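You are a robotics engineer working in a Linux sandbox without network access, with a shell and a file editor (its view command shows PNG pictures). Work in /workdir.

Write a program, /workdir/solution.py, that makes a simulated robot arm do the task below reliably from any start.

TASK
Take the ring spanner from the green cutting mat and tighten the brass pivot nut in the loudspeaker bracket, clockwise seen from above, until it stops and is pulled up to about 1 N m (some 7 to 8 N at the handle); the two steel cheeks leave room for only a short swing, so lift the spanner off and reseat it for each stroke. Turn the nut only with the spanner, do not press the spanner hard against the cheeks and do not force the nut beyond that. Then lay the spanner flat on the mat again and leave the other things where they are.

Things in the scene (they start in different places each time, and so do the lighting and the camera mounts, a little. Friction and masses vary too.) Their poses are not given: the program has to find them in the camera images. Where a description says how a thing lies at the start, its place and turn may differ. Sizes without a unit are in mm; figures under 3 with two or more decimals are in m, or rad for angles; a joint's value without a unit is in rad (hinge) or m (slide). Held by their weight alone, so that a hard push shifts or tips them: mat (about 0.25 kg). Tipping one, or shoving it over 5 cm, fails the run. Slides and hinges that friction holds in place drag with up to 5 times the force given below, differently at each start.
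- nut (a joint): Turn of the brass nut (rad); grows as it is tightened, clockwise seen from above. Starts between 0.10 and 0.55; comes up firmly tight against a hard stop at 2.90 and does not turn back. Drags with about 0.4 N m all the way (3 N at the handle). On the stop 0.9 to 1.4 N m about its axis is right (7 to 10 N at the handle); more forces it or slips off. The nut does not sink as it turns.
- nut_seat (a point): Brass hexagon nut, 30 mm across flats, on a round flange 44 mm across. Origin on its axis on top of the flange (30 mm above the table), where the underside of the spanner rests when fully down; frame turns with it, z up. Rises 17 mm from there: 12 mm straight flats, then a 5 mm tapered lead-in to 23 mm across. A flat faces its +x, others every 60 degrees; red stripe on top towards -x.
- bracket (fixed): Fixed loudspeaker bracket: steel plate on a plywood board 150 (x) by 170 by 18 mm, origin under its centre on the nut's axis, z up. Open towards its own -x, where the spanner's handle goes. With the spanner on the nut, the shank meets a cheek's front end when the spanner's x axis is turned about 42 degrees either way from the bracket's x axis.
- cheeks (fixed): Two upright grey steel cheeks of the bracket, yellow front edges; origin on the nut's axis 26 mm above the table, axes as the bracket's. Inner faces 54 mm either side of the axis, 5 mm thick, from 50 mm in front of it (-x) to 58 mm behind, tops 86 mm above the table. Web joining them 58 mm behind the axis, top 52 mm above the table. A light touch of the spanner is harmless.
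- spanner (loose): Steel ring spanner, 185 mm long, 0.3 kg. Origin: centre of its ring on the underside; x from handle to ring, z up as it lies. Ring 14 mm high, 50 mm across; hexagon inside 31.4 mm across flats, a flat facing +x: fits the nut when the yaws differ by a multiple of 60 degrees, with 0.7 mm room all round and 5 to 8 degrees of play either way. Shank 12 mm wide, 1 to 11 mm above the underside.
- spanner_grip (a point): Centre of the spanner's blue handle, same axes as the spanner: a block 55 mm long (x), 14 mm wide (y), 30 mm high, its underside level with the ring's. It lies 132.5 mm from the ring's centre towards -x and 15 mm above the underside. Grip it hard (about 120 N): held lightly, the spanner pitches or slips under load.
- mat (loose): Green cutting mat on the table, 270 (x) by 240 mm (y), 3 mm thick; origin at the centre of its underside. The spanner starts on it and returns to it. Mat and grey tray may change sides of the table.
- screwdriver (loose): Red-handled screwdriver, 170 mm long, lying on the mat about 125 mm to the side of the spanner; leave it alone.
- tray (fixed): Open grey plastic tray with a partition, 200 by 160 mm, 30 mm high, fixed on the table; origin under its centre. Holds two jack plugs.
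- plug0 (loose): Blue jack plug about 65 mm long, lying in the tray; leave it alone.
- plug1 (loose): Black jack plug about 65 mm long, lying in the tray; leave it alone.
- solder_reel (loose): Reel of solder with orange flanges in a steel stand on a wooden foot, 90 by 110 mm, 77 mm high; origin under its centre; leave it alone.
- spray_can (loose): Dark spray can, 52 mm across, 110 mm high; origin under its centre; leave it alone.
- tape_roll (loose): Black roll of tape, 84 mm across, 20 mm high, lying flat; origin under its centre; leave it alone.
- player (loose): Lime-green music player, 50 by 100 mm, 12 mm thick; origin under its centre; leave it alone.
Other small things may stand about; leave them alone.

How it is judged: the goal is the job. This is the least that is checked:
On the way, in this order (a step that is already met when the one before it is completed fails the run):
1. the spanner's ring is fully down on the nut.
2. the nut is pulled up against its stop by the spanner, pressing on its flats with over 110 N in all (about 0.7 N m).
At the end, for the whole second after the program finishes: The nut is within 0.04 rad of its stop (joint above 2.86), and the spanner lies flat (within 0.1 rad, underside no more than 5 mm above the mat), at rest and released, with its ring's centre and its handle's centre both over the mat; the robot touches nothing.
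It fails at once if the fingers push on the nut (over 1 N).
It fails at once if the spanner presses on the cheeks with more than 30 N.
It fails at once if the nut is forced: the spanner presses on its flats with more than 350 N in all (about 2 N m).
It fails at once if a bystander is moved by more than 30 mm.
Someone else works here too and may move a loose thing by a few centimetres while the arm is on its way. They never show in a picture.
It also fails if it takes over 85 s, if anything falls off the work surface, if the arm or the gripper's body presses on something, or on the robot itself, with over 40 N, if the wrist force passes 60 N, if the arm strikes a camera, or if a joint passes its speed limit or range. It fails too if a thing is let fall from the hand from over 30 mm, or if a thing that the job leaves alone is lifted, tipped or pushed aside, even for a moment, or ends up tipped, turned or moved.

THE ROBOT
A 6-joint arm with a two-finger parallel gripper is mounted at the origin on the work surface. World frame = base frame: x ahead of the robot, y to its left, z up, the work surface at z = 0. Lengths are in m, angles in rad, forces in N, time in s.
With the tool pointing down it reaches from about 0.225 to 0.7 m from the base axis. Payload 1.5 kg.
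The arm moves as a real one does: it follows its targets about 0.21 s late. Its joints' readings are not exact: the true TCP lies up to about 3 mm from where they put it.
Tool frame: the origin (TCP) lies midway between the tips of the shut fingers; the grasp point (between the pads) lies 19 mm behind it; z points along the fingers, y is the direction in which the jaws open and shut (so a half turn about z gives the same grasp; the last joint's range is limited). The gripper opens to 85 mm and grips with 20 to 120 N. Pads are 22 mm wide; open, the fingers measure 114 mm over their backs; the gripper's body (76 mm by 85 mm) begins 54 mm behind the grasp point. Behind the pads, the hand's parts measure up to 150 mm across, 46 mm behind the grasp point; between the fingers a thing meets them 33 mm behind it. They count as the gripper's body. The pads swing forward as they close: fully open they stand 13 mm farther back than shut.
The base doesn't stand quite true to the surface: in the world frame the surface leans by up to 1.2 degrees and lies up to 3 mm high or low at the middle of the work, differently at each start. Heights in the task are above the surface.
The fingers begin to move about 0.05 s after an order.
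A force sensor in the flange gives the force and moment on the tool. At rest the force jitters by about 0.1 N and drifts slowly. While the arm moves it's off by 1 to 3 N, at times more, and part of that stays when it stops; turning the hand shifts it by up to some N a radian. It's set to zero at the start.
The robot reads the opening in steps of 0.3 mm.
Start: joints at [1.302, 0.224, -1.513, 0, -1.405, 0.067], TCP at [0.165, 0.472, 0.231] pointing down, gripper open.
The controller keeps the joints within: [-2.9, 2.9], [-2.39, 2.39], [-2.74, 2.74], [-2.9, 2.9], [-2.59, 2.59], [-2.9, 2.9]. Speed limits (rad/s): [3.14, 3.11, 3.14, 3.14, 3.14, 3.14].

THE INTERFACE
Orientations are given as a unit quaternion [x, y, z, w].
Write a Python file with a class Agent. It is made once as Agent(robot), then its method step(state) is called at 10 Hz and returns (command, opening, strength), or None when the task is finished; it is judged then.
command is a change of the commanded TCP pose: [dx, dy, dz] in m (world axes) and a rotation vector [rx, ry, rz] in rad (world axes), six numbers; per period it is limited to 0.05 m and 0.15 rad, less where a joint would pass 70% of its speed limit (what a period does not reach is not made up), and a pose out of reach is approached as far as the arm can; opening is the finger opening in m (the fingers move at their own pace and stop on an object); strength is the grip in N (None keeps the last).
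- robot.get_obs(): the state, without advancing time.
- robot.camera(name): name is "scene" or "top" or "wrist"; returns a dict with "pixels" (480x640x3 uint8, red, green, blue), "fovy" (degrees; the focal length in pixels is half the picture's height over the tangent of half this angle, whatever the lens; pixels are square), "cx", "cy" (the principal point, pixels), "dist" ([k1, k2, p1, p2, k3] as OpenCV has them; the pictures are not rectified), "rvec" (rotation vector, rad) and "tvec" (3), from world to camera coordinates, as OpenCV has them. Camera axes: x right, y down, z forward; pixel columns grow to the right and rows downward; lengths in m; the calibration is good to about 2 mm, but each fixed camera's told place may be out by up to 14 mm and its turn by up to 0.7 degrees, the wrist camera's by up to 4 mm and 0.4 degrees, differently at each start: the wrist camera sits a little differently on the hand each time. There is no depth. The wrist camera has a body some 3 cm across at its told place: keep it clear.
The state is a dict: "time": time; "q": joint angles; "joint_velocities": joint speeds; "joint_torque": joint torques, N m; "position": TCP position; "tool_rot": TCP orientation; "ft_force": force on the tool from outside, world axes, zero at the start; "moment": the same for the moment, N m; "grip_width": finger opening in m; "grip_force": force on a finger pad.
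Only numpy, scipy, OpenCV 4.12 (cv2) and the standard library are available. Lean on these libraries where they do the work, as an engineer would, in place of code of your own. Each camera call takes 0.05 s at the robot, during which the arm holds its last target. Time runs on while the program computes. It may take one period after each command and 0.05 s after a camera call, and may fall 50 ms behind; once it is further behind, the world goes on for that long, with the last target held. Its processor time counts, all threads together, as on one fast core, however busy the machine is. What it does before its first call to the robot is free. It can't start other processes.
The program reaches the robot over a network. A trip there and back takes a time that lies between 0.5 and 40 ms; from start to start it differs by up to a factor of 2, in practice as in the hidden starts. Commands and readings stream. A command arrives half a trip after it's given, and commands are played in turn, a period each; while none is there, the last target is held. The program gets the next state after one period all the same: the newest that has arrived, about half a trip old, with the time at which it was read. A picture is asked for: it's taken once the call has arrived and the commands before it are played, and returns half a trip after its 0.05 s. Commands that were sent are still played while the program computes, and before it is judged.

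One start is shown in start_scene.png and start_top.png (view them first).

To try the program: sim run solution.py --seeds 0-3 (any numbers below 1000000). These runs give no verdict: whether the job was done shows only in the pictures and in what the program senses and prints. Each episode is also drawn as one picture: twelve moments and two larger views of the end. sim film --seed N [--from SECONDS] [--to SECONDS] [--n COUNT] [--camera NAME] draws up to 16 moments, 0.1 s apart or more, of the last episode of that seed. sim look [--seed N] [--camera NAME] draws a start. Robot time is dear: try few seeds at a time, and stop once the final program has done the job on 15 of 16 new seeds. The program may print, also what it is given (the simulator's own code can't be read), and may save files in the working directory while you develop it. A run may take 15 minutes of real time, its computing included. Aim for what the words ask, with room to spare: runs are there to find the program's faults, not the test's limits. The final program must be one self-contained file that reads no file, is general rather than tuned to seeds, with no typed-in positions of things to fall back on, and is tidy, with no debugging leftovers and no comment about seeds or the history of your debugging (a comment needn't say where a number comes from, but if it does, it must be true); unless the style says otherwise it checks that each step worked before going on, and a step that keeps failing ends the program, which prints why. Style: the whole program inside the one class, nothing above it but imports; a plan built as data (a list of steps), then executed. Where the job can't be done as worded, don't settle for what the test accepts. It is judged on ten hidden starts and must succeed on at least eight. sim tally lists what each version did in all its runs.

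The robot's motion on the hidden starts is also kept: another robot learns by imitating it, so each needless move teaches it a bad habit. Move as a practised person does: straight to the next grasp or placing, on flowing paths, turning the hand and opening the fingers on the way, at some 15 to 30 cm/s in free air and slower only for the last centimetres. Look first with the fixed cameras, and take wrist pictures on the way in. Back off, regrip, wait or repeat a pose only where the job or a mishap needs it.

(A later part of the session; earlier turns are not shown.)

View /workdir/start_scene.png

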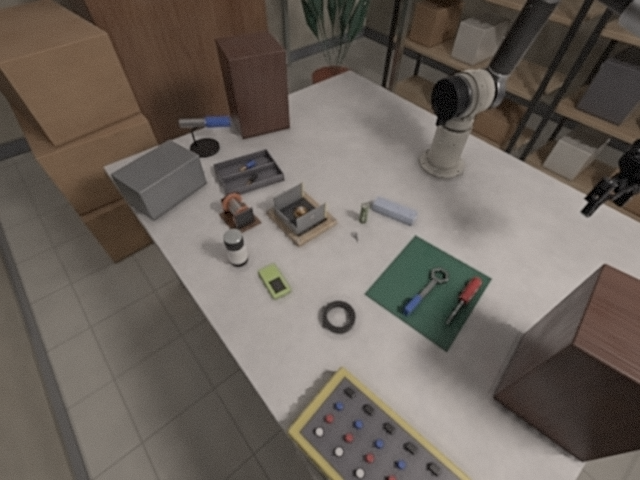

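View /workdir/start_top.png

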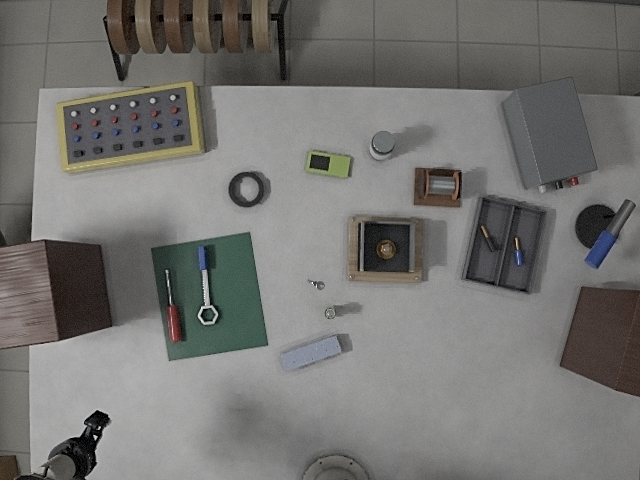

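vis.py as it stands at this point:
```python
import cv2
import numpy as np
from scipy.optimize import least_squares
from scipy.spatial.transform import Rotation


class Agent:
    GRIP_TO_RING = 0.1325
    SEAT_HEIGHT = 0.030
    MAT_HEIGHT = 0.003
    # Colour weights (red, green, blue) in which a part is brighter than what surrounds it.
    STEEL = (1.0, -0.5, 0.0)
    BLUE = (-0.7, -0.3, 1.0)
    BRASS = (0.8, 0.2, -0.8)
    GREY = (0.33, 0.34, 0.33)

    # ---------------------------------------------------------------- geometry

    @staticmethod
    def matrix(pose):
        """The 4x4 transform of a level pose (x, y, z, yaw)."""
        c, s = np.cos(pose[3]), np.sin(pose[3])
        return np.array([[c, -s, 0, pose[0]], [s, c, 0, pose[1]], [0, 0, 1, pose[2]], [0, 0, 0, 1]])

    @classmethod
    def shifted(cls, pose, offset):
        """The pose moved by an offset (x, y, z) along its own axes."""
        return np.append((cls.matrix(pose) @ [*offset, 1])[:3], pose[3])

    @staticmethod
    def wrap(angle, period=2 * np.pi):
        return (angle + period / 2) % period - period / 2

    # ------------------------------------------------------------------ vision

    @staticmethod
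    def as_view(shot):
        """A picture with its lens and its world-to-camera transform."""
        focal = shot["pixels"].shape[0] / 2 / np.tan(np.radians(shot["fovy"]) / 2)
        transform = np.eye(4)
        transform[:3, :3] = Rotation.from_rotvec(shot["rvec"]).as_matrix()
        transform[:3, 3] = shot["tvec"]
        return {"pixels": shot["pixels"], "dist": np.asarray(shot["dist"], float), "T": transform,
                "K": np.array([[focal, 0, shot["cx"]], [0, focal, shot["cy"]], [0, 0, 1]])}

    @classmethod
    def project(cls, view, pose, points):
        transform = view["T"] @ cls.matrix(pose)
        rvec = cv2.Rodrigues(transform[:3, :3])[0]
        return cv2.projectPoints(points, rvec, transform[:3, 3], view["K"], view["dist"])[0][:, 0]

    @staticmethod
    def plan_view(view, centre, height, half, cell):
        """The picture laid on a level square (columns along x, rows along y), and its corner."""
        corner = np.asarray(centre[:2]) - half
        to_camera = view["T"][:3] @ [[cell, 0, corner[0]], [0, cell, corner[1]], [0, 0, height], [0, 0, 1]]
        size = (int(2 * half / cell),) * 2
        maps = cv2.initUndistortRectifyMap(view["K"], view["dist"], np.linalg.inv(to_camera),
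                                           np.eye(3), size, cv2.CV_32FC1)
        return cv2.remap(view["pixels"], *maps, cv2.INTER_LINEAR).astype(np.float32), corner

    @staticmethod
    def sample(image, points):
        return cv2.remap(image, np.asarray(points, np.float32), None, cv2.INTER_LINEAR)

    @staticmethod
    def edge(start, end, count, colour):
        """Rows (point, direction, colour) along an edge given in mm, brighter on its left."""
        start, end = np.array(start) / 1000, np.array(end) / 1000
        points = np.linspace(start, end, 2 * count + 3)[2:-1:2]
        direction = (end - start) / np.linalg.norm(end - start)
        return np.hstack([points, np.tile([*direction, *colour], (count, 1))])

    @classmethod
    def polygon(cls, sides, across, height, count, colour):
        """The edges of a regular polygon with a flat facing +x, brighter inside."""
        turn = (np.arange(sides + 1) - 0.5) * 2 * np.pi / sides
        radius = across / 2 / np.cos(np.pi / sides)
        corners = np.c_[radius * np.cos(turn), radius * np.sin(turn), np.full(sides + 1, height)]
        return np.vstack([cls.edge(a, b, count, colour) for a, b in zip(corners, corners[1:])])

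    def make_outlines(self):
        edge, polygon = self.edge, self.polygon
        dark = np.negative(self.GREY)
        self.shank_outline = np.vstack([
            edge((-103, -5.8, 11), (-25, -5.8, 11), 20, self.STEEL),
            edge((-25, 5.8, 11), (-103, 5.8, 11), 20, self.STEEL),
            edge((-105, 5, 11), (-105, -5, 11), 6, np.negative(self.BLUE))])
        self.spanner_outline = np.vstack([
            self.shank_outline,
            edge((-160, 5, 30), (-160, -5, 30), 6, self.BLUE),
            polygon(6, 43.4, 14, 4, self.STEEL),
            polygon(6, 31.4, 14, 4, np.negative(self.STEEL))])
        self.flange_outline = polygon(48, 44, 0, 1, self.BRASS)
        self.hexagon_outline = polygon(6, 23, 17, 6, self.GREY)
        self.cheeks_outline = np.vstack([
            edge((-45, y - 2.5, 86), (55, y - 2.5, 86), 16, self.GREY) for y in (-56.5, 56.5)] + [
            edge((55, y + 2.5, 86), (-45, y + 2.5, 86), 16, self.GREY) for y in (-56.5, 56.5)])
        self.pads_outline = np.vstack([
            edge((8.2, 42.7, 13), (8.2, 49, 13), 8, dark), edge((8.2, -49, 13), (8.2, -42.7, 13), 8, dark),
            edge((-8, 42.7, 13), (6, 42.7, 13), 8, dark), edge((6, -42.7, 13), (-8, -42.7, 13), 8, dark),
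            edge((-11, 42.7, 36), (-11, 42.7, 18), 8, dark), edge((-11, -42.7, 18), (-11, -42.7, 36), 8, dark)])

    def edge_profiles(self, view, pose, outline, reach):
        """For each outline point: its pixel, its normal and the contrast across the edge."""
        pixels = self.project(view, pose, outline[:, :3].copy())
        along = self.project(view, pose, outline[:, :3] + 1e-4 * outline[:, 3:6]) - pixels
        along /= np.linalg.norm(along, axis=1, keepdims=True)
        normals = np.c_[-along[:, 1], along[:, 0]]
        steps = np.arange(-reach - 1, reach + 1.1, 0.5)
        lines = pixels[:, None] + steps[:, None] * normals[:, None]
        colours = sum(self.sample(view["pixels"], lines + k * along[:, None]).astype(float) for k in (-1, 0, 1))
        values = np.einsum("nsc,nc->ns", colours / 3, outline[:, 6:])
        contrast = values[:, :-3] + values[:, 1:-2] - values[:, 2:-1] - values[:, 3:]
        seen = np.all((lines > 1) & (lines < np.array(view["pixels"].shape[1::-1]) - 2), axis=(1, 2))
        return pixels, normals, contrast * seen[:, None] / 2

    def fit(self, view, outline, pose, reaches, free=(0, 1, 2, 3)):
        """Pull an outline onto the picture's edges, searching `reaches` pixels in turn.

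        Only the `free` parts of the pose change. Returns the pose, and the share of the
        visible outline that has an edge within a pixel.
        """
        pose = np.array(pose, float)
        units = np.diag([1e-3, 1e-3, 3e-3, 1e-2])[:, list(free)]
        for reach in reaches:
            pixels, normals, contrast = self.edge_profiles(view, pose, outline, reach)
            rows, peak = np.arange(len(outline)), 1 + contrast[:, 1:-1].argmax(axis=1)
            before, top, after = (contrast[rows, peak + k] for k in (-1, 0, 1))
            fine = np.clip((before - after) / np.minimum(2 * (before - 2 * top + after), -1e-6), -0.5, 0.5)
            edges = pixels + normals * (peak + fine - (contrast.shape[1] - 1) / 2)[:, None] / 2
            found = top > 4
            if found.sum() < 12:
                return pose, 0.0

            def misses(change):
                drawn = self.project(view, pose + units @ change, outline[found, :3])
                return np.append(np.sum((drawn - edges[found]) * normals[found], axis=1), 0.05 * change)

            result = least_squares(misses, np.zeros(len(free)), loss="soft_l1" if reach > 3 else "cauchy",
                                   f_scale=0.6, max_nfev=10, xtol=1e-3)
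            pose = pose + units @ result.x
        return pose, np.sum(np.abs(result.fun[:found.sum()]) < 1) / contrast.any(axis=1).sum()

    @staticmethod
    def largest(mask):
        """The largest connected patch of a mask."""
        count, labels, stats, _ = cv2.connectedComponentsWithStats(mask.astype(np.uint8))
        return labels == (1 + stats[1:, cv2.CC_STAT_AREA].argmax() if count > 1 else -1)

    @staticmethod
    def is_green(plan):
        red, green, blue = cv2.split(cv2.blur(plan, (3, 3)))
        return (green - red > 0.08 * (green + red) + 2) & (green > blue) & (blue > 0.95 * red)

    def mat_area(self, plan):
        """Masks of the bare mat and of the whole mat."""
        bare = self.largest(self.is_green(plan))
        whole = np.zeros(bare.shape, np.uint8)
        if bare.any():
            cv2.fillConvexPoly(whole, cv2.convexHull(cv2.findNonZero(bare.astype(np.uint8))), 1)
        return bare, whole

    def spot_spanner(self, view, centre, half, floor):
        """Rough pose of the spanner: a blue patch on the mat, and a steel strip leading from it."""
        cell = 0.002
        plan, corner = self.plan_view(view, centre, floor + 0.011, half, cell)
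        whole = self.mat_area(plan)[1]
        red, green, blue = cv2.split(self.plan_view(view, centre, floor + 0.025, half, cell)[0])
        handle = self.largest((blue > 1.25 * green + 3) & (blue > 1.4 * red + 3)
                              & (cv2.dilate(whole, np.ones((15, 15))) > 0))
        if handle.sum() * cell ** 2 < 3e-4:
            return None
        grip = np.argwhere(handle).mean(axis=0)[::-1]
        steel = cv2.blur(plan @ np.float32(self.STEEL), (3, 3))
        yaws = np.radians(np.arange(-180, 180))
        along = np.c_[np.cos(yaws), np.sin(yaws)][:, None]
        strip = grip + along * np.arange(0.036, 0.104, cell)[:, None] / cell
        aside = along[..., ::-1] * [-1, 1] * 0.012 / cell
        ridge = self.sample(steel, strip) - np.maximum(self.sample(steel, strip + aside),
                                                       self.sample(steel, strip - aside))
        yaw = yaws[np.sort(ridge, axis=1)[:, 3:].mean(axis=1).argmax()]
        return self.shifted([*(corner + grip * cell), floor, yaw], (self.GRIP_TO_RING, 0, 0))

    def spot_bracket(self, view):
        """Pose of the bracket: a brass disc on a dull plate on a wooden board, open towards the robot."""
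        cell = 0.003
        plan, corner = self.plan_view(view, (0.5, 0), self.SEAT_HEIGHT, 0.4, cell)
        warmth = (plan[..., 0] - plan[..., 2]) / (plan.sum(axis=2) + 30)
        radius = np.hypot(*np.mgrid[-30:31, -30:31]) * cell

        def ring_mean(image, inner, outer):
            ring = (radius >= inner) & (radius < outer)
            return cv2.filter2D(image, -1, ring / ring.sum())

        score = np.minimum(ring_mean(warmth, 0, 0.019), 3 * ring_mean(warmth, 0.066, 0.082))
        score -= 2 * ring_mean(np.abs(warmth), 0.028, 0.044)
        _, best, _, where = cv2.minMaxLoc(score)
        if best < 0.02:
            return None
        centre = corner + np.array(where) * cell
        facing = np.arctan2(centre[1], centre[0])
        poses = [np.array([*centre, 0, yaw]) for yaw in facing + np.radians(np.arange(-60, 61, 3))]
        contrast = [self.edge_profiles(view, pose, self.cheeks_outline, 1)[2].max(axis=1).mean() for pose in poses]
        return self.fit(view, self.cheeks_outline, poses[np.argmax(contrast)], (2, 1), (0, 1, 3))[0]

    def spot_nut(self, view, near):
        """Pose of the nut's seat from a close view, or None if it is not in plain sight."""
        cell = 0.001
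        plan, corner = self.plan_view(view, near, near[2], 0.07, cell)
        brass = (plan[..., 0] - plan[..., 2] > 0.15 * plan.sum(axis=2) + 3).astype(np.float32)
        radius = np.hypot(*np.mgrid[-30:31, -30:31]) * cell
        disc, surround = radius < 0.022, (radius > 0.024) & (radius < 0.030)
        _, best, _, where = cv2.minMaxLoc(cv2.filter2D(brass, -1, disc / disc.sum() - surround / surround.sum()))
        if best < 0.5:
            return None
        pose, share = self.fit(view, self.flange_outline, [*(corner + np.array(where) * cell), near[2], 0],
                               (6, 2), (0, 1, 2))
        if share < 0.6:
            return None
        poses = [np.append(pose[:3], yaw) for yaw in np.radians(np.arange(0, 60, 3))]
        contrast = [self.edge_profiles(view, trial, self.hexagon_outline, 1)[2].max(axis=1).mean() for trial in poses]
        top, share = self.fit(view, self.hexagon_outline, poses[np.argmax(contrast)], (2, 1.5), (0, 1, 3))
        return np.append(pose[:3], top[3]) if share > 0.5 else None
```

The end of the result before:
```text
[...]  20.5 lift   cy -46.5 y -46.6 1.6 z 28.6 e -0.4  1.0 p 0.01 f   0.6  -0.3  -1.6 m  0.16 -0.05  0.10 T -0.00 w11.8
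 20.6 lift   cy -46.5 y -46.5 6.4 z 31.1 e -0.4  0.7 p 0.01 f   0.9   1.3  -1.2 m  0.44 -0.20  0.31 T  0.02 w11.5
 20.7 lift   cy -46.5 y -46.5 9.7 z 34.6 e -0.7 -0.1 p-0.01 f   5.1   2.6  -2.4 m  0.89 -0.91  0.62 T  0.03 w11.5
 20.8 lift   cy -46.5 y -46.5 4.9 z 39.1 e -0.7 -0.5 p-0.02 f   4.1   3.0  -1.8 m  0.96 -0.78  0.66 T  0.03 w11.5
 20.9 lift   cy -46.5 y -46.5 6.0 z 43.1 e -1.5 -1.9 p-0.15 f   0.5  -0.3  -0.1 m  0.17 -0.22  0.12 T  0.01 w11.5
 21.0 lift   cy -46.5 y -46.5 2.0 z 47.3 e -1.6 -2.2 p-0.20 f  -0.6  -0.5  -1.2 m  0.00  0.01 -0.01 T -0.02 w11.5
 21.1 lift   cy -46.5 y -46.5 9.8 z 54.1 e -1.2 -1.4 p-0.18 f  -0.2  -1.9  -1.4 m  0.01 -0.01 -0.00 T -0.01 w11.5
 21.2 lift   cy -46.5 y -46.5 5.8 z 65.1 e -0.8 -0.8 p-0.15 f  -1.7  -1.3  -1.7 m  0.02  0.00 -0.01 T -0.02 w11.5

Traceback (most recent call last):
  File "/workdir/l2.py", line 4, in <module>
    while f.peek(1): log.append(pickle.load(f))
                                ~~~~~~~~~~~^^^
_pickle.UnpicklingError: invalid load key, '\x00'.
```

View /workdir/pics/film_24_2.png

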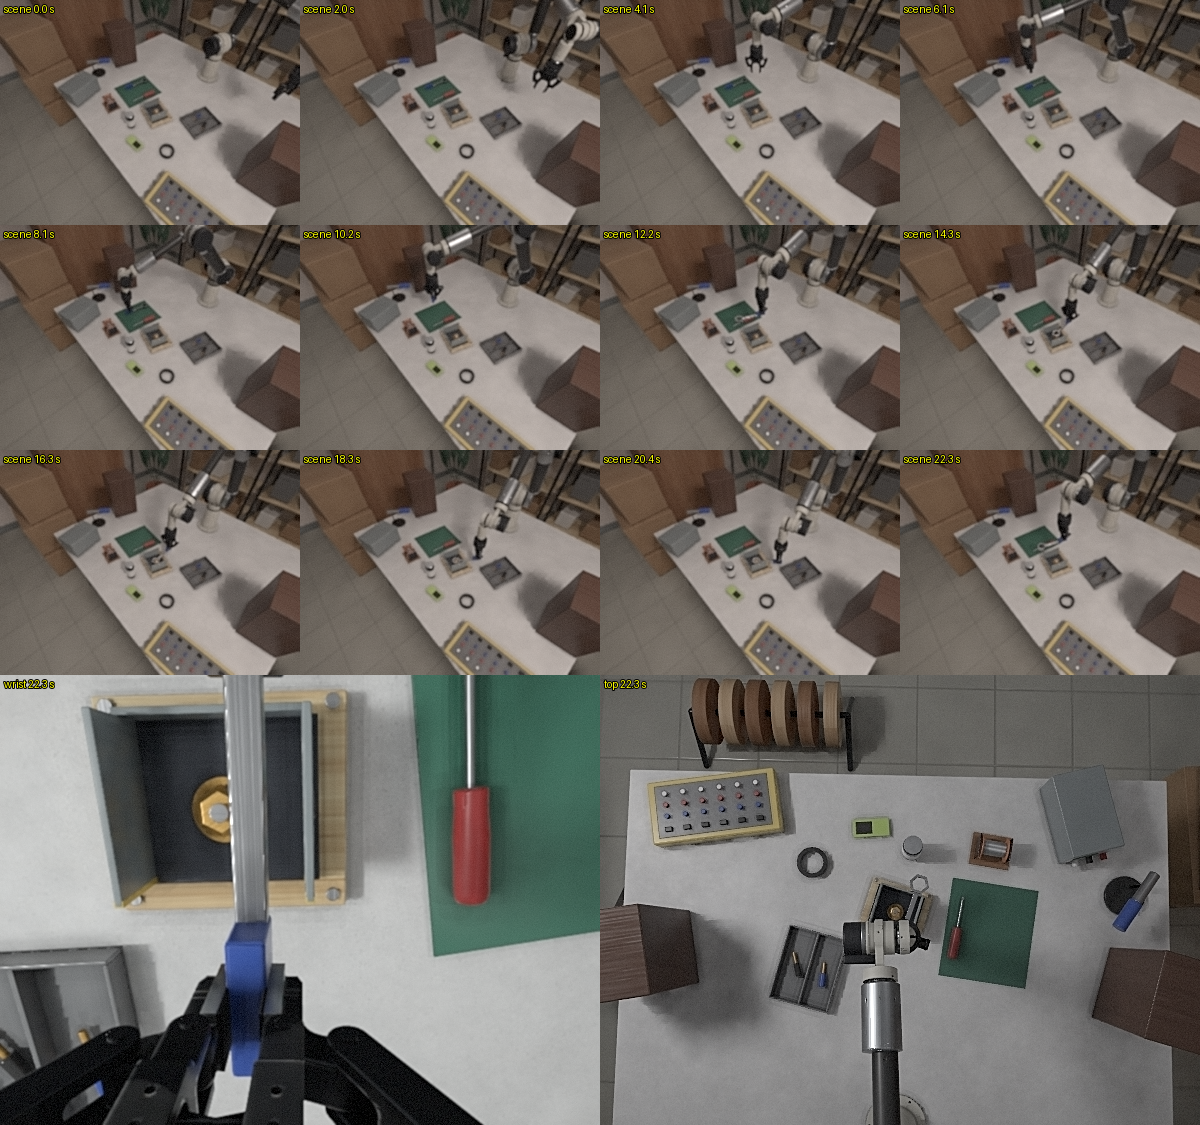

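```bash
cd /workdir; sim film --seed 2 --from 18.4 --to 19.2 --n 2 --camera top; sim film --seed 2 --from 18.4 --to 19.2 --n 2 --camera wrist; ls -t pics | head -3
```

```text
picture: /workdir/pics/part_1_2.png
picture: /workdir/pics/part_2_2.png
part_2_2.png
part_1_2.png
film_24_3.png
```

View /workdir/pics/part_1_2.png

View /workdir/pics/part_2_2.png

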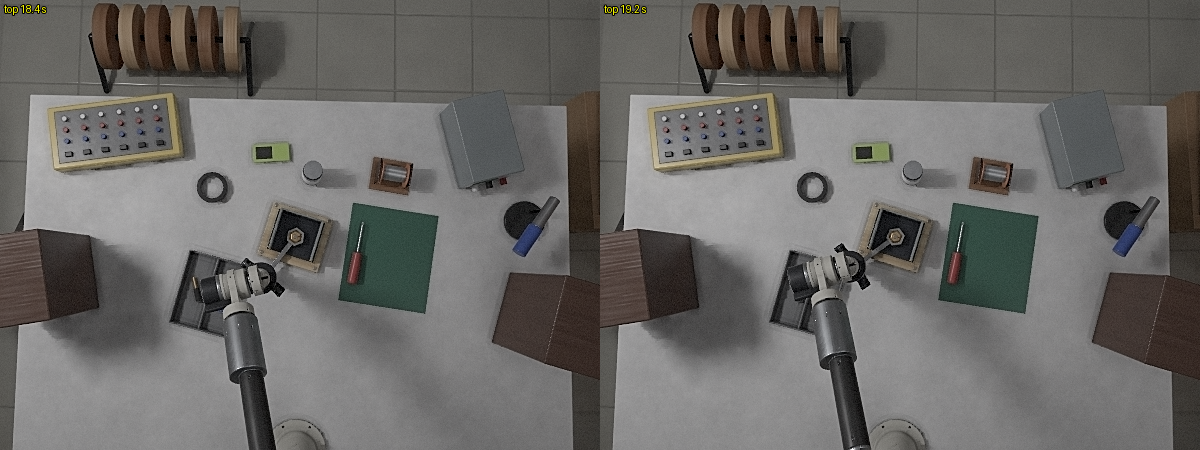

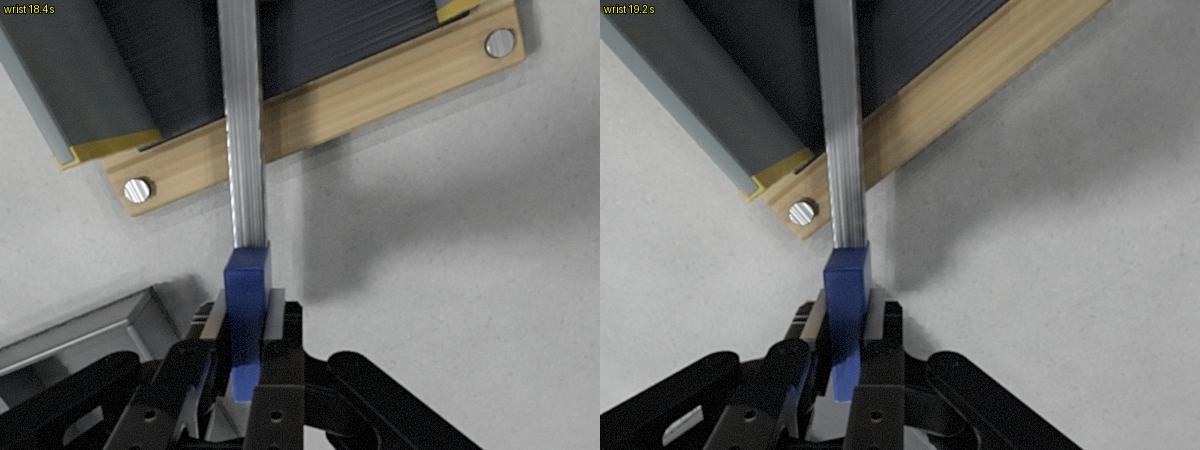

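```bash
cd /workdir; cat > solution.py <<'E'
import cv2
import numpy as np
from scipy.optimize import least_squares
from scipy.spatial.transform import Rotation


class Agent:
    """Tightens the bracket's nut with the ring spanner and lays the spanner back on the mat.

    A pose is (x, y, z, yaw, dip), dip being the nose-down pitch. The hand's frame is the tool's
    with z turned upwards; its x axis, the wrist camera's side, points at the held spanner's ring.
    Steps are generators that yield once per period and return None, or what went wrong.
    """

    PERIOD = 0.1
    TRIES = 3
    TCP = (0.0, 0.0, 0.0)

    SPEED = 0.28
    TURN_RATE = 1.25
    CREEP = 0.007
    STROKE_RATE = np.radians(45)
    PULL_RATE = np.radians(1.3)
    WRIST_RANGE = 2.86

    GRIP_FORCE = 120.0
    GRIP_OPENING = 0.036
    GRIP_HEIGHT = 0.008
    GRIP_TO_RING = 0.1325
    SENSOR_HEIGHT = 0.193           # of the force sensor above the held ring

    MAT_HEIGHT = 0.003
    SEAT_HEIGHT = 0.030
    CLEAR_OF_NUT = 0.023            # heights of the ring above the nut's seat
    CLEAR_OF_CHEEKS = 0.080
    WORK_DIP = 0.02                 # keeps the handle's end above things as high as the seat
    LOOK_DIP = -0.25                # lets the wrist camera see as far ahead as the ring
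    MAX_LEAN = np.radians(1.2)

    SWING = np.radians(36.5)        # either side of the bracket's axis
    LAG = np.radians(9)             # of the turning nut behind the hand: play and flex
    STRIPE_AT_STOP = np.radians(170)  # the tight nut's stripe, from the bracket's x axis
    STOP_DOUBT = np.radians(2.5)
    TIGHT_TORQUE = 1.0
    JAM_TORQUE = 1.5

    # Colour weights (red, green, blue) in which a part is brighter than what surrounds it.
    STEEL = (1.0, -0.5, 0.0)
    BLUE = (-0.7, -0.3, 1.0)
    BRASS = (0.8, 0.2, -0.8)
    WOOD = (1.0, 0.0, -1.0)
    GREY = (0.33, 0.34, 0.33)

    def __init__(self, robot):
        self.robot = robot
        self.state = None
        self.command = None         # the hand's pose as commanded so far
        self.queue = []             # its changes in the periods to come
        self.opening = 0.085
        self.tare = np.zeros(6)
        self.ring = np.array([self.GRIP_TO_RING, 0, 0, 0, 0])  # the spanner in the hand's frame
        self.look_side = 1
        self.seat_felt = False
        self.make_outlines()
        self.plan = self.make_plan([])
        self.script = self.execute()

    # -------------------------------------------------------------------- plan

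    def make_plan(self, strokes):
        """Steps as (name, action, arguments, step to resume from if it fails)."""
        plan = [("survey", self.survey, (), "survey"),
                ("reach", self.reach_spanner, (), "reach"),
                ("grip", self.grip_spanner, (), "reach"),
                ("sight the nut", self.sight_nut, (), "sight the nut")]
        for start, end, last in strokes:
            plan += [("seat", self.seat, (start,), "sight the nut"),
                     ("pull up", self.pull_up, (end,), "sight the nut") if last else
                     ("stroke", self.stroke, (end,), "sight the nut")]
        return plan + [("lay down", self.lay_down, (), "lay down"),
                       ("let go", self.let_go, (), None)]

    def plan_strokes(self, nut):
        """Strokes as (hand's yaw at the start, at the end, whether it ends on the stop)."""
        axis, sixth = self.bracket[3], np.pi / 3
        turn_left = (nut[3] - axis - self.STRIPE_AT_STOP) % (2 * np.pi)
        flat = nut[3]
        strokes = []
        while True:
            start = axis + self.SWING - (axis + self.SWING - flat) % sixth
            room = start - self.LAG - (axis - self.SWING)
            if turn_left + self.STOP_DOUBT < room:
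                return strokes + [(start, start - self.LAG - turn_left, True)]
            turn = min(room, turn_left - self.STOP_DOUBT)
            strokes.append((start, start - self.LAG - turn, False))
            flat, turn_left = start - turn, turn_left - turn

    def execute(self):
        failures = {}
        index = 0
        while index < len(self.plan):
            name, action, arguments, resume = self.plan[index]
            problem = yield from action(*arguments)
            if problem is None:
                index += 1
                continue
            failures[name] = failures.get(name, 0) + 1
            print(f"{self.state['time']:.1f} s: step '{name}' failed: {problem}")
            if resume is None or failures[name] >= self.TRIES:
                print("Giving up.")
                return
            index = [step[0] for step in self.plan].index(resume)
        print("Done: the nut is tight and the spanner is back on the mat.")

    def step(self, state):
        self.state = state
        if self.command is None:
            hand = self.hand()
            self.command = np.array([*hand[:3, 3], np.arctan2(hand[1, 0], hand[0, 0]), 0])
        try:
            next(self.script)
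        except StopIteration:
            return None
        before = self.matrix(self.command)
        if self.queue:
            self.command = self.command + self.queue.pop(0)
        after = self.matrix(self.command)
        turn = Rotation.from_matrix(after[:3, :3] @ before[:3, :3].T).as_rotvec()
        return np.append(after[:3, 3] - before[:3, 3], turn), self.opening, self.GRIP_FORCE

    # ------------------------------------------------------------------- steps

    def survey(self):
        """Find things with the top camera, and calibrate the wrist camera on the open fingers."""
        yield
        top = self.as_view(self.robot.camera("top"))
        wrist = self.as_view(self.robot.camera("wrist"))
        told = wrist["T"] = wrist["T"] @ self.hand()
        pads, share = self.fit(wrist, self.pads_outline, np.zeros(5), (20, 6, 2))
        if share < 0.6:
            return "the finger pads do not show in the wrist camera"
        self.mount = told @ self.matrix(pads)
        self.mount_fix = self.mount @ np.linalg.inv(told)

        self.bracket = self.bracket_from_top = self.spot_bracket(top)
        self.spanner = self.spot_spanner(top, (0.5, 0), 0.5, self.MAT_HEIGHT)
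        if self.bracket is None or self.spanner is None:
            return "the bracket or the spanner does not show in the top camera"
        x, y = self.state["position"][:2]
        self.arm_offset = np.hypot(x, y) * np.sin(self.state["q"][0] - np.arctan2(y, x))
        self.spanner[3] = self.choose_winding(top)
        self.look_side = np.sign(self.spanner[1] - self.bracket[1])
        return None

    def reach_spanner(self):
        """Come down on the handle, following it with the wrist camera in case it is moved."""
        stations = [(0.04, 0.17), (0.015, 0.11), (0.0, 0.06)]
        height_known = False
        for look in range(len(stations) + self.TRIES):
            ahead, height = stations[min(look, len(stations) - 1)]
            goal = self.over_handle(ahead, height)
            self.opening = self.GRIP_OPENING + 0.03 * abs(goal[3] - self.spanner[3])
            self.move(goal, ramp=0.4, overlap=0.3)
            yield from self.wait(left=0.3)
            view = self.wrist_view()
            yield
            seen, whole = self.locate_spanner(view, height_known)
            if seen is None:
                self.move(self.over_handle(*stations[0]))
                yield from self.wait()
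                return "the spanner does not show in the wrist camera"
            height_known |= whole
            seen[3] = self.spanner[3] + self.wrap(seen[3] - self.spanner[3])
            self.spanner = seen
            off = self.over_handle(ahead, height) - goal
            if look >= len(stations) - 1 and np.linalg.norm(off[:2]) < 0.005 and abs(off[3]) < 0.1:
                break
        else:
            return "the spanner does not lie still"
        self.move(self.over_handle(0, self.GRIP_HEIGHT), seconds=0.8, overlap=0.2)
        self.tare = self.wrench()
        if (yield from self.wait(after=0.2, unless=lambda: self.upward_force() > 12)):
            self.halt()
            self.move(self.over_handle(0, stations[1][1]))
            yield from self.wait(left=0.2)
            return "the fingers came down on something"
        return None

    def grip_spanner(self):
        """Close on the handle, lift, and measure where the ring is in the hand."""
        askew = abs(self.spanner[3] - self.command[3]) > 0.03
        for _ in range(20):
            # Where the wrist's range leaves the hand askew, the fingers ease the spanner into line.
            slowly = askew and self.opening > 0.012
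            self.opening = self.opening - 0.003 if slowly else 0.0
            yield
            if self.state["grip_force"] > 0.7 * self.GRIP_FORCE:
                break
        self.opening = 0.0
        if not self.holding():
            self.opening = self.GRIP_OPENING
            yield from self.wait(after=0.3)
            self.move(self.over_handle(0, 0.11))
            yield from self.wait(left=0.2)
            return "the fingers did not close on the handle"
        depth = self.spanner[2] - self.state["position"][2]
        self.move(self.goal() + [0, 0, 0.15, 0, 0], ramp=0.4)
        yield from self.wait(left=0.6)
        view = dict(self.wrist_view(), T=self.mount)
        yield
        expected = np.array([self.GRIP_TO_RING, 0, depth, 0, 0])
        measured, share = self.fit(view, self.shank_outline, expected, (16, 5, 2), (0, 1, 3))
        self.ring = measured if share > 0.4 else expected
        return None

    def sight_nut(self):
        """Carry the spanner towards the bracket, measure the nut on the way in, plan the strokes."""
        # The nut must show to one side of the held shank; the camera sits right of the shank.
        aside = 0.085 if self.look_side > 0 else -0.06
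        station = self.shifted([*self.bracket[:2], 0.16, self.bracket[3] + self.SWING / 3, 0], (-0.10, aside, 0))
        station[4] = self.LOOK_DIP
        self.move(station, overlap=0.5)
        for left in (0.3, 0.0, 0.0):
            yield from self.wait(left=left)
            view = self.wrist_view()
            yield
            nut = self.spot_nut(view, [*self.bracket[:2], self.SEAT_HEIGHT])
            if nut is not None:
                break
            yield from self.wait(after=0.1)
        else:
            self.look_side = -self.look_side
            return "the nut is not in plain sight"
        if not self.holding():
            return "the spanner is no longer in the hand"
        board = np.array([*nut[:2], nut[2] - self.SEAT_HEIGHT, self.bracket[3], 0])
        fitted, share = self.fit(view, self.board_outline, board, (8, 2), (0, 1, 3))
        self.bracket = board
        if share > 0.3 and abs(fitted[3] - board[3]) < 0.05:
            self.bracket[3] = fitted[3]
        self.seat_point = nut[:3].copy()
        self.seat_felt = False
        strokes = self.plan_strokes(nut)
        self.plan = self.make_plan(strokes)
        self.move_ring(self.CLEAR_OF_CHEEKS, strokes[0][0], seconds=1.1, overlap=0.3)
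        return None

    def seat(self, yaw):
        """Bring the ring over the nut, in line with its flats, and lower it onto the flange."""
        if self.seat_felt:
            self.move_ring(self.CLEAR_OF_NUT, yaw, seconds=1.2, overlap=0.1)
        else:
            self.move_ring(self.CLEAR_OF_NUT, yaw, seconds=0.8, overlap=0.4)
        yield from self.wait()
        for _ in range(8):
            yield
            if np.linalg.norm(self.ring_position()[:2] - self.seat_point[:2]) < 0.002 and abs(
                    self.wrap(self.hand_yaw() + self.ring[3] - yaw)) < 0.03:
                break
        self.tare = self.wrench()
        self.move_ring(0.001, yaw, seconds=0.9)
        blocked = yield from self.wait(after=0.2 * self.seat_felt, unless=lambda: self.upward_force() > 7)
        if not blocked and not self.seat_felt:
            blocked = yield from self.lower_to_touch(0.012)
        height = self.ring_position()[2] - self.seat_point[2]
        if abs(height) > 0.008 or not (blocked or self.seat_felt):
            yield from self.withdraw()
            return f"the ring stopped {1000 * height:.0f} mm above the flange"
        if blocked:
            self.queue = []
            self.seat_point[2] += height
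            self.seat_felt = True
            self.move_ring(0.001, yaw, seconds=0.2)
        return None

    def stroke(self, end):
        """Turn the nut as far as the cheeks allow, then lift the ring off."""
        problem, _ = yield from self.turn_to(end)
        if problem is None:
            self.unseat()
            yield from self.wait(left=0.1)
        return problem

    def pull_up(self, stop):
        """Turn the nut to just short of its stop, then feel for the stop and pull up against it."""
        problem, drag = yield from self.turn_to(stop + self.STOP_DOUBT)
        if problem is not None:
            return problem
        tight = max(self.TIGHT_TORQUE, drag + 0.12)
        last = max(stop - 3 * self.STOP_DOUBT, self.bracket[3] - self.SWING)
        while self.torque() < tight and self.command[3] + self.ring[3] > last:
            self.move_ring(0.001, self.goal()[3] + self.ring[3] - self.PULL_RATE * self.PERIOD, seconds=self.PERIOD)
            yield
        peak, late = self.torque(), stop - self.hand_yaw() - self.ring[3]
        if peak < tight:
            yield from self.withdraw()
            return "the nut did not come up against its stop"
        self.unseat()
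        for _ in range(4):
            yield
            peak = max(peak, self.torque())
        print(f"Nut dragged with {drag:.2f} N m and was pulled up to {peak:.2f} N m, "
              f"{np.degrees(late):+.1f} degrees from where its stop was expected.")
        yield from self.wait(left=0.4)
        return None

    def lay_down(self):
        """Carry the spanner to the freest part of the mat and lower it until it touches."""
        self.move(self.at_height(0.125), about=self.ring[:3], ramp=0.4, overlap=0.4)
        yield
        view = self.as_view(self.robot.camera("top"))
        yield
        place = self.choose_place(view)
        if place is None:
            yield from self.wait()
            return "no free room shows on the mat"
        # The ring's touch is soft and the handle's hard: dip so that the ring lands first on any lean.
        place[4] = 0.005 + 2 * self.MAX_LEAN * abs(np.sin((place[3] - self.spanner[3]) / 2))
        self.move(place + [0, 0, 0.11, 0, 0], about=self.ring[:3], overlap=0.3)
        self.move(place + [0, 0, 0.006, 0, 0], about=self.ring[:3], seconds=1.1, overlap=0.5)
        yield from self.wait(left=0.1)
        self.tare = self.wrench()
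        if not (yield from self.lower_to_touch(0.02)):
            return "the spanner did not meet the mat"
        self.spanner = np.array([*place[:4], 0])
        return None

    def let_go(self):
        """Ease the fingers open, rise, and check that the spanner stayed."""
        for self.opening in (0.013, 0.016, self.GRIP_OPENING, self.GRIP_OPENING):
            yield
        self.move(self.goal() + [0, 0, 0.09, 0, 0], ramp=0.4)
        yield from self.wait(after=0.2)
        seen, _ = self.locate_spanner(self.wrist_view(), True)
        if seen is None or np.linalg.norm(seen[:2] - self.spanner[:2]) > 0.02:
            return "the spanner does not lie where it was put"
        return None

    # ---------------------------------------------------------- parts of steps

    def base_turn(self, position):
        """The first joint's angle with the TCP at a position; the last joint's is this less the yaw."""
        return np.arctan2(position[1], position[0]) + np.arcsin(self.arm_offset / np.hypot(*position[:2]))

    def over_handle(self, ahead, height):
        """The hand's pose over the lying spanner, as well aligned as the last joint's range allows."""
        pose = self.shifted(self.spanner, (ahead - self.GRIP_TO_RING, 0, height))
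        middle = self.base_turn(pose)
        pose[3] = np.clip(pose[3], middle - self.WRIST_RANGE, middle + self.WRIST_RANGE)
        return pose

    def choose_winding(self, view):
        """The spanner's yaw, counted the way round that the hand is to turn to it.

        If the wrist cannot quite reach it, the grip swings the ring a little: that must be into
        free room, so the other way round is taken if something lies close on that side.
        """
        grip = self.shifted(self.spanner, (-self.GRIP_TO_RING, 0, 0))
        middle = self.base_turn(grip)
        turn = self.wrap(grip[3] - middle)
        if abs(turn) > self.WRIST_RANGE:
            cell = 0.002
            plan, corner = self.plan_view(view, grip, self.MAT_HEIGHT + 0.011, 0.3, cell)
            bare, whole = self.mat_area(plan)
            things = (cv2.erode(whole, np.ones((5, 5))) > 0) & ~bare
            spots = corner + np.argwhere(things)[:, ::-1] * cell
            local = (spots - grip[:2]) @ self.matrix(grip)[:2, :2]
            swing = np.sign(turn) * self.WRIST_RANGE - turn
            ring = self.GRIP_TO_RING * np.array([np.cos(swing), np.sin(swing)])
            in_the_way = (np.abs(local[:, 1]) > 0.034) & (np.linalg.norm(local - ring, axis=1) < 0.04)
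            if in_the_way.sum() > 5:
                turn -= np.sign(turn) * 2 * np.pi
        return middle + turn

    def choose_place(self, view):
        """The pose on the mat where the spanner has most room, near the hand's place and yaw."""
        cell = 0.003
        top_error = self.bracket_from_top[:2] - self.bracket[:2]
        plan, corner = self.plan_view(view, self.spanner, self.MAT_HEIGHT, 0.33, cell)
        bare = self.mat_area(plan)[0]
        room = cv2.distanceTransform(bare.astype(np.uint8), cv2.DIST_L2, 5) * cell
        rings = np.argwhere(room > 0.04)[::3, ::-1]
        if len(rings) == 0:
            return None
        places = corner + rings * cell - top_error
        detour = np.linalg.norm(places - self.seat_point[:2], axis=1)
        best, best_score = None, -np.inf
        for turn in np.radians(np.arange(-50, 51, 10)):
            yaw = self.goal()[3] + turn
            spine = np.linspace(0, -self.GRIP_TO_RING, 6)[:, None] * [np.cos(yaw), np.sin(yaw)]
            least = self.sample(room, rings[:, None] + spine / cell).min(axis=1)
            score = np.where(least > 0.04, np.minimum(least, 0.06) - 0.03 * detour - 0.01 * abs(turn), -np.inf)
            if score.max() > best_score:
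                best, best_score = np.array([*places[score.argmax()], self.spanner[2], yaw, 0]), score.max()
        return best

    def turn_to(self, end):
        """Swing the seated spanner to a yaw. Returns what went wrong, if anything, and the nut's drag."""
        torques = []

        def jammed():
            torques.append(self.torque())
            return torques[-1] > self.JAM_TORQUE

        sweep = abs(self.goal()[3] + self.ring[3] - end)
        self.move_ring(0.001, end, seconds=sweep / self.STROKE_RATE + 0.6, overlap=0.1)
        if (yield from self.wait(after=0.3, unless=jammed)):
            yield from self.withdraw()
            return f"the spanner met {torques[-1]:.1f} N m before the end of its swing", None
        drag = np.median(torques[-6:])
        if drag < 0.2 and sweep > 2 * self.LAG:
            yield from self.withdraw()
            return "the ring turned without the nut", None
        return None, drag

    def unseat(self):
        """Turn back until the ring is slack, and lift it off the nut."""
        yaw = self.hand_yaw() + self.ring[3] + 0.8 * self.LAG
        self.move_ring(0.001, yaw, seconds=0.4)
        self.move_ring(self.CLEAR_OF_NUT, yaw, seconds=0.6, overlap=0.2)

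    def withdraw(self):
        """After a mishap: stop, take the load off the ring and lift it out of the bracket."""
        self.halt()
        if self.torque() > 0.3:
            self.unseat()
        self.move(self.at_height(0.15), about=self.ring[:3], overlap=0.1)
        yield from self.wait(left=0.2)

    def lower_to_touch(self, limit):
        """Creep down until something bears the spanner. Returns whether it did."""
        self.move(self.goal() - [0, 0, limit, 0, 0], seconds=limit / self.CREEP, ramp=self.PERIOD, overlap=0.1)
        touched = yield from self.wait(after=0.3, unless=lambda: self.upward_force() > 2)
        self.queue = []
        return touched

    # ------------------------------------------------------------------ motion

    def goal(self):
        """The hand's pose once all queued motion is played."""
        return sum(self.queue, self.command)

    def move(self, goal, about=TCP, seconds=None, ramp=0.6, overlap=0.0):
        """Queue a straight move of the hand's point `about`, blended into the end of the last move."""
        start = self.shifted(self.goal(), about)
        change = goal - start
        if seconds is None:
            seconds = ramp + max(np.linalg.norm(change[:3]) / self.SPEED,
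                                 np.linalg.norm(change[3:]) / self.TURN_RATE, 0.1)
        count = max(round(seconds / self.PERIOD), 1)
        times = (np.arange(count) + 0.5) * self.PERIOD
        ramp = min(ramp, seconds / 2)
        speeds = np.sin(np.pi / 2 * np.minimum(np.minimum(times, times[::-1]) / ramp, 1)) ** 1.5
        progress = np.append(0, np.cumsum(speeds)) / speeds.sum()
        path = [self.shifted(start + part * change, np.negative(about)) for part in progress]
        first = max(len(self.queue) - round(overlap / self.PERIOD), 0)
        self.queue += [np.zeros(5)] * (first + count - len(self.queue))
        for index, delta in enumerate(np.diff(path, axis=0), first):
            self.queue[index] = self.queue[index] + delta

    def move_ring(self, height, yaw, **timing):
        """Queue a move of the ring to a height on the nut's axis, with the spanner at a yaw."""
        goal = np.array([*self.seat_point[:2], self.seat_point[2] + height, yaw - self.ring[3], self.WORK_DIP])
        self.move(goal, about=self.ring[:3], **timing)

    def at_height(self, height):
        """The ring's pose straight above or below where it is going."""
        pose = self.shifted(self.goal(), self.ring[:3])
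        pose[2] = height
        return pose

    def halt(self):
        """Drop the queued motion and take the command back to where the hand is."""
        back = np.append(self.state["position"] - self.command[:3], [self.wrap(self.hand_yaw() - self.command[3]), 0])
        self.queue = [back / 2, back / 2]

    def wait(self, left=0.0, after=0.0, unless=lambda: False):
        """Play the queue until `left` seconds remain, then `after` more. True if `unless` cut it short."""
        for _ in range(max(len(self.queue) - round(left / self.PERIOD), 0) + round(after / self.PERIOD)):
            yield
            if unless():
                return True
        return False

    # ----------------------------------------------------------------- sensing

    def hand(self):
        """The measured transform of the hand's frame."""
        transform = np.eye(4)
        transform[:3, :3] = Rotation.from_quat(self.state["tool_rot"]).as_matrix() * [1, -1, -1]
        transform[:3, 3] = self.state["position"]
        return transform

    def hand_yaw(self):
        hand = self.hand()
        return np.arctan2(hand[1, 0], hand[0, 0])

    def ring_position(self):
        return (self.hand() @ [*self.ring[:3], 1])[:3]

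    def holding(self):
        return 0.007 < self.state["grip_width"] < 0.017 and self.state["grip_force"] > 0.5 * self.GRIP_FORCE

    def wrench(self):
        """Force and moment at the flange, along the hand's axes."""
        return (np.array([self.state["ft_force"], self.state["moment"]]) @ self.hand()[:3, :3]).ravel()

    def upward_force(self):
        return (self.wrench() - self.tare)[2]

    def torque(self):
        """The clockwise torque on the nut. The side force is taken from the roll moment, which drifts less."""
        roll, _, twist = (self.wrench() - self.tare)[3:]
        return twist - self.ring[0] * roll / self.SENSOR_HEIGHT

    def wrist_view(self):
        view = self.as_view(self.robot.camera("wrist"))
        return dict(view, T=self.mount_fix @ view["T"])

    # ---------------------------------------------------------------- geometry

    @staticmethod
    def matrix(pose):
        transform = np.eye(4)
        transform[:3, :3] = cv2.Rodrigues(np.array([0.0, 0, pose[3]]))[0] @ cv2.Rodrigues(np.array([0.0, pose[4], 0]))[0]
        transform[:3, 3] = pose[:3]
        return transform

    @classmethod
    def shifted(cls, pose, offset):
        """The pose moved by an offset (x, y, z) along its own axes."""
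        return np.append((cls.matrix(pose) @ [*offset, 1])[:3], pose[3:])

    @staticmethod
    def wrap(angle):
        return (angle + np.pi) % (2 * np.pi) - np.pi

E
python3 - <<'E'
v=open('/workdir/vis.py').read()
v=v[v.index("    # ------------------------------------------------------------------ vision"):]
v=v.replace("units = np.diag([1e-3, 1e-3, 3e-3, 1e-2])[:, list(free)]","units = np.diag([1e-3, 1e-3, 3e-3, 1e-2, 1e-2])[:, list(free)]")
v=v.replace("floor, yaw], (self","floor, yaw, 0], (self").replace("np.array([*centre, 0, yaw])","np.array([*centre, 0, yaw, 0])").replace("near[2], 0],","near[2], 0, 0],").replace("np.append(pose[:3], yaw)","np.append(pose[:3], [yaw, 0])")
v=v.replace("        self.pads_outline =","""        self.board_outline = np.vstack([
            edge((-75, 85, 18), (-75, -85, 18), 40, self.WOOD),
            edge((-75, -85, 18), (75, -85, 18), 20, self.WOOD),
            edge((75, 85, 18), (-75, 85, 18), 20, self.WOOD)])
        self.pads_outline =""")
v=v.replace("    def spot_bracket(",'''    def locate_spanner(self, view, height_known):
        """The lying spanner's pose from a close view, or None, and whether its ring is in the picture."""
        grip = self.shifted(self.spanner, (-self.GRIP_TO_RING, 0, 0))
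        rough = self.spot_spanner(view, grip, 0.2, grip[2])
        if rough is None:
            return None, False
        free = (0, 1, 3) if height_known else (0, 1, 2, 3)
        pose, share = self.fit(view, self.spanner_outline, rough, (18, 5, 2), free)
        if share < 0.45 or abs(pose[2] - self.MAT_HEIGHT) > 0.025:
            return None, False
        return pose, self.project(view, pose, np.zeros((1, 3)))[0, 1] > 0

    def spot_bracket(''')
v=v.replace('''        """Pose of the nut's seat from a close view, or None if it is not in plain sight."""''','''        """The nut's seat and the yaw of its stripe from a close view; None if not in plain sight."""''')
v=v.replace("        return np.append(pose[:3], top[3]) if share > 0.5 else None\n","""        flats = np.arange(6) * np.pi / 3
        spokes = np.array([(r * np.cos(flat), r * np.sin(flat), 0.017)
                           for flat in flats for r in (0.0085, 0.0095, 0.0105)])
        colours = self.sample(view["pixels"], self.project(view, top, spokes).reshape(6, 3, 2)).mean(axis=1)
        redness = colours[:, 0] / (colours[:, 1] + 1)
        if share < 0.5 or redness.max() < 1.12 * np.sort(redness)[-2]:
            return None
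        return np.append(pose[:3], [top[3] + flats[redness.argmax()], 0])
""")
open('/workdir/solution.py','a').write(v)
E
cat > dev_tail.py <<'E'

import pickle as _pk, os as _os
_Base=Agent
class Agent(_Base):
    def __init__(s,robot):
        super().__init__(robot); s.f=None; s.buf=[]; s.tag=''; np.set_printoptions(precision=1,suppress=True)
        cam=robot.camera
        class P:
            def camera(_,n):
                c=cam(n); s.buf.append(('pic',s.tag,n,c,s.state)); return c
        s.robot=P()
    def make_plan(s,strokes):
        def w(name,a):
            def g(*x):
                s.tag=name; return (yield from a(*x))
            return g
        if strokes: print('%.1f strokes'%s.state['time'],np.degrees(np.array(strokes)[:,:2]-s.bracket[3]).ravel(),'bracket yaw %.1f top %.1f'%(np.degrees(s.bracket[3]),np.degrees(s.bracket_from_top[3])),'seat',s.seat_point*1e3,'ring',s.ring*[1e3,1e3,1e3,57.3,1])
        return [(n,w(n,a),x,r) for n,a,x,r in super().make_plan(strokes)]
    def locate_spanner(s,v,k):
        r=super().locate_spanner(v,k); U=np.array([1e3,1e3,1e3,57.3,1]); print('%.1f spanner'%s.state['time'],s.spanner*U,'->',None if r[0] is None else r[0]*U,r[1],'z %.3f'%s.state['position'][2]); return r
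    def step(s,st):
        r=super().step(st); s.buf.append((s.tag,st,s.command,s.hand(),s.wrench()-s.tare,s.ring.copy()))
        if s.f is None and getattr(s,'bracket',None) is not None:
            n='ex/g_%d_%d.pkl'%tuple(s.bracket[:2]*1e3); print(n); s.f=open(n,'wb')
        if s.f:
            for b in s.buf: _pk.dump(b,s.f)
            s.buf=[]; s.f.flush()
        return r
E
cat > l3.py <<'E'
import pickle,sys,numpy as np
from solution import Agent as A
def load(n):
    f=open(n,'rb'); log=[]
    while f.peek(1): log.append(pickle.load(f))
    return [l for l in log if l[0]!='pic'],[l for l in log if l[0]=='pic']
if __name__=='__main__':
  log,pics=load(sys.argv[1]); p0=None
  for tag,st,cmd,H,w,ring in log:
    v=0 if p0 is None else np.linalg.norm(st['position']-p0[0])/max(st['time']-p0[1],1e-3); p0=st['position'],st['time']
    if len(sys.argv)>2 and not any(t in tag for t in sys.argv[2].split(',')): continue
    r=(H@[*ring[:3],1])[:3]; rc=A.shifted(cmd,ring[:3])[:3]; e=H[:3,:3].T@(r-rc)*1e3
    print('%4.1f %-4s v%3.0f y%6.1f %6.1f z%5.1f %5.1f e %4.1f %4.1f f %5.1f %5.1f %5.1f m %5.2f %5.2f T %5.2f w%.0f'%(st['time'],tag[:4],v*100,np.degrees(cmd[3]),np.degrees(np.arctan2(H[1,0],H[0,0])),rc[2]*1e3,r[2]*1e3,*e[:2],*w[:3],w[3],w[5],w[5]-ring[0]*w[3]/.193,st['grip_width']*1e3))
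E
cat solution.py dev_tail.py > dev.py; sim run dev.py --seeds 2-3
```

```text
seed 2: ran (55.77 s)
  peaks (forces smoothed over 0.04 s; joint_speed as a share of its limit): {'wrist_N': 17.77, 'joint_speed': 0.56}
  printed:
    ex/g_579_12.pkl
    4.1 spanner [ 426.2 -277.2    3.  -192.     0. ] -> [ 412.1 -287.6   -3.6  170.3    0. ] True z 0.180
    4.5 spanner [ 412.1 -287.6   -3.6 -189.7    0. ] -> [ 411.7 -287.4   -3.6  170.1    0. ] True z 0.153
    5.0 spanner [ 411.7 -287.4   -3.6 -189.9    0. ] -> [ 411.7 -287.3   -3.6  170.1    0. ] True z 0.091
    9.8 strokes [ 24.2 -36.5  32.5 -36.5  32.5 -19. ] bracket yaw -15.6 top -16.6 seat [562.5   7.9  30. ] ring [132.   -0.4  -9.4  -0.3   0. ]
    19.4 s: step 'seat' failed: the ring stopped 9 mm above the flange
    20.8 strokes [ 33.4 -36.5  32.5 -19. ] bracket yaw -16.0 top -16.6 seat [563.1   7.4  30. ] ring [132.   -0.4  -9.4  -0.3   0. ]
    31.8 s: step 'seat' failed: the ring stopped 14 mm above the flange
    33.0 strokes [ 33. -19.] bracket yaw -16.0 top -16.6 seat [563.1   7.4  30.1] ring [132.   -0.4  -9.4  -0.3   0. ]
    39.2 s: step 'pull up' failed: the ring turned without the nut
    40.6 strokes [ 33.2 -19. ] bracket yaw -16.0 top -16.6 seat [563.    7.4  30.2] ring [132.   -0.4  -9.4  -0.3   0. ]
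    46.8 s: step 'pull up' failed: the ring turned without the nut
    48.2 strokes [ 32.9 -19. ] bracket yaw -16.0 top -16.6 seat [563.3   7.7  28.7] ring [132.   -0.4  -9.4  -0.3   0. ]
    54.5 s: step 'pull up' failed: the ring turned without the nut
    Giving up.
seed 3: ran (46.16 s)
  peaks (forces smoothed over 0.04 s; joint_speed as a share of its limit): {'wrist_N': 24.71, 'joint_speed': 0.58}
  printed:
    ex/g_523_-12.pkl
    3.5 spanner [ 571.9 -345.     3.   -40.     0. ] -> [ 567.6 -333.6  -11.4  -39.9    0. ] False z 0.180
    4.1 spanner [ 567.6 -333.6  -11.4  -39.9    0. ] -> [ 569.2 -334.1   -3.9  -39.8    0. ] True z 0.140
    4.5 spanner [ 569.2 -334.1   -3.9  -39.8    0. ] -> [ 569.5 -334.1   -3.9  -39.8    0. ] True z 0.087
    7.5 strokes [ 27.9 -36.5  32.5 -36.5  32.5 -19. ] bracket yaw 3.5 top 3.1 seat [520.8  -4.7  27.2] ring [132.1  -0.3  -9.3  -0.4   0. ]
    17.4 s: step 'seat' failed: the ring stopped 9 mm above the flange
    18.7 strokes [ 33.9 -36.5  32.5 -19. ] bracket yaw 3.5 top 3.1 seat [520.9  -4.3  26. ] ring [132.1  -0.3  -9.3  -0.4   0. ]
    28.8 s: step 'seat' failed: the ring stopped 14 mm above the flange
    30.0 strokes [ 33.2 -19. ] bracket yaw 3.5 top 3.1 seat [520.9  -4.4  26.2] ring [132.1  -0.3  -9.3  -0.4   0. ]
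    Nut dragged with 0.91 N m and was pulled up to 1.38 N m, +1.8 degrees from where its stop was expected.
    44.8 spanner [ 609.5 -280.5   -3.9   -9.7    0. ] -> [ 604.9 -284.    -3.9  -11.9    0. ] False z 0.089
    Done: the nut is tight and the spanner is back on the mat.
seed 2 drawn, picture: /workdir/pics/film_26_2.png
seed 3 drawn, picture: /workdir/pics/film_26_3.png
2 run
```

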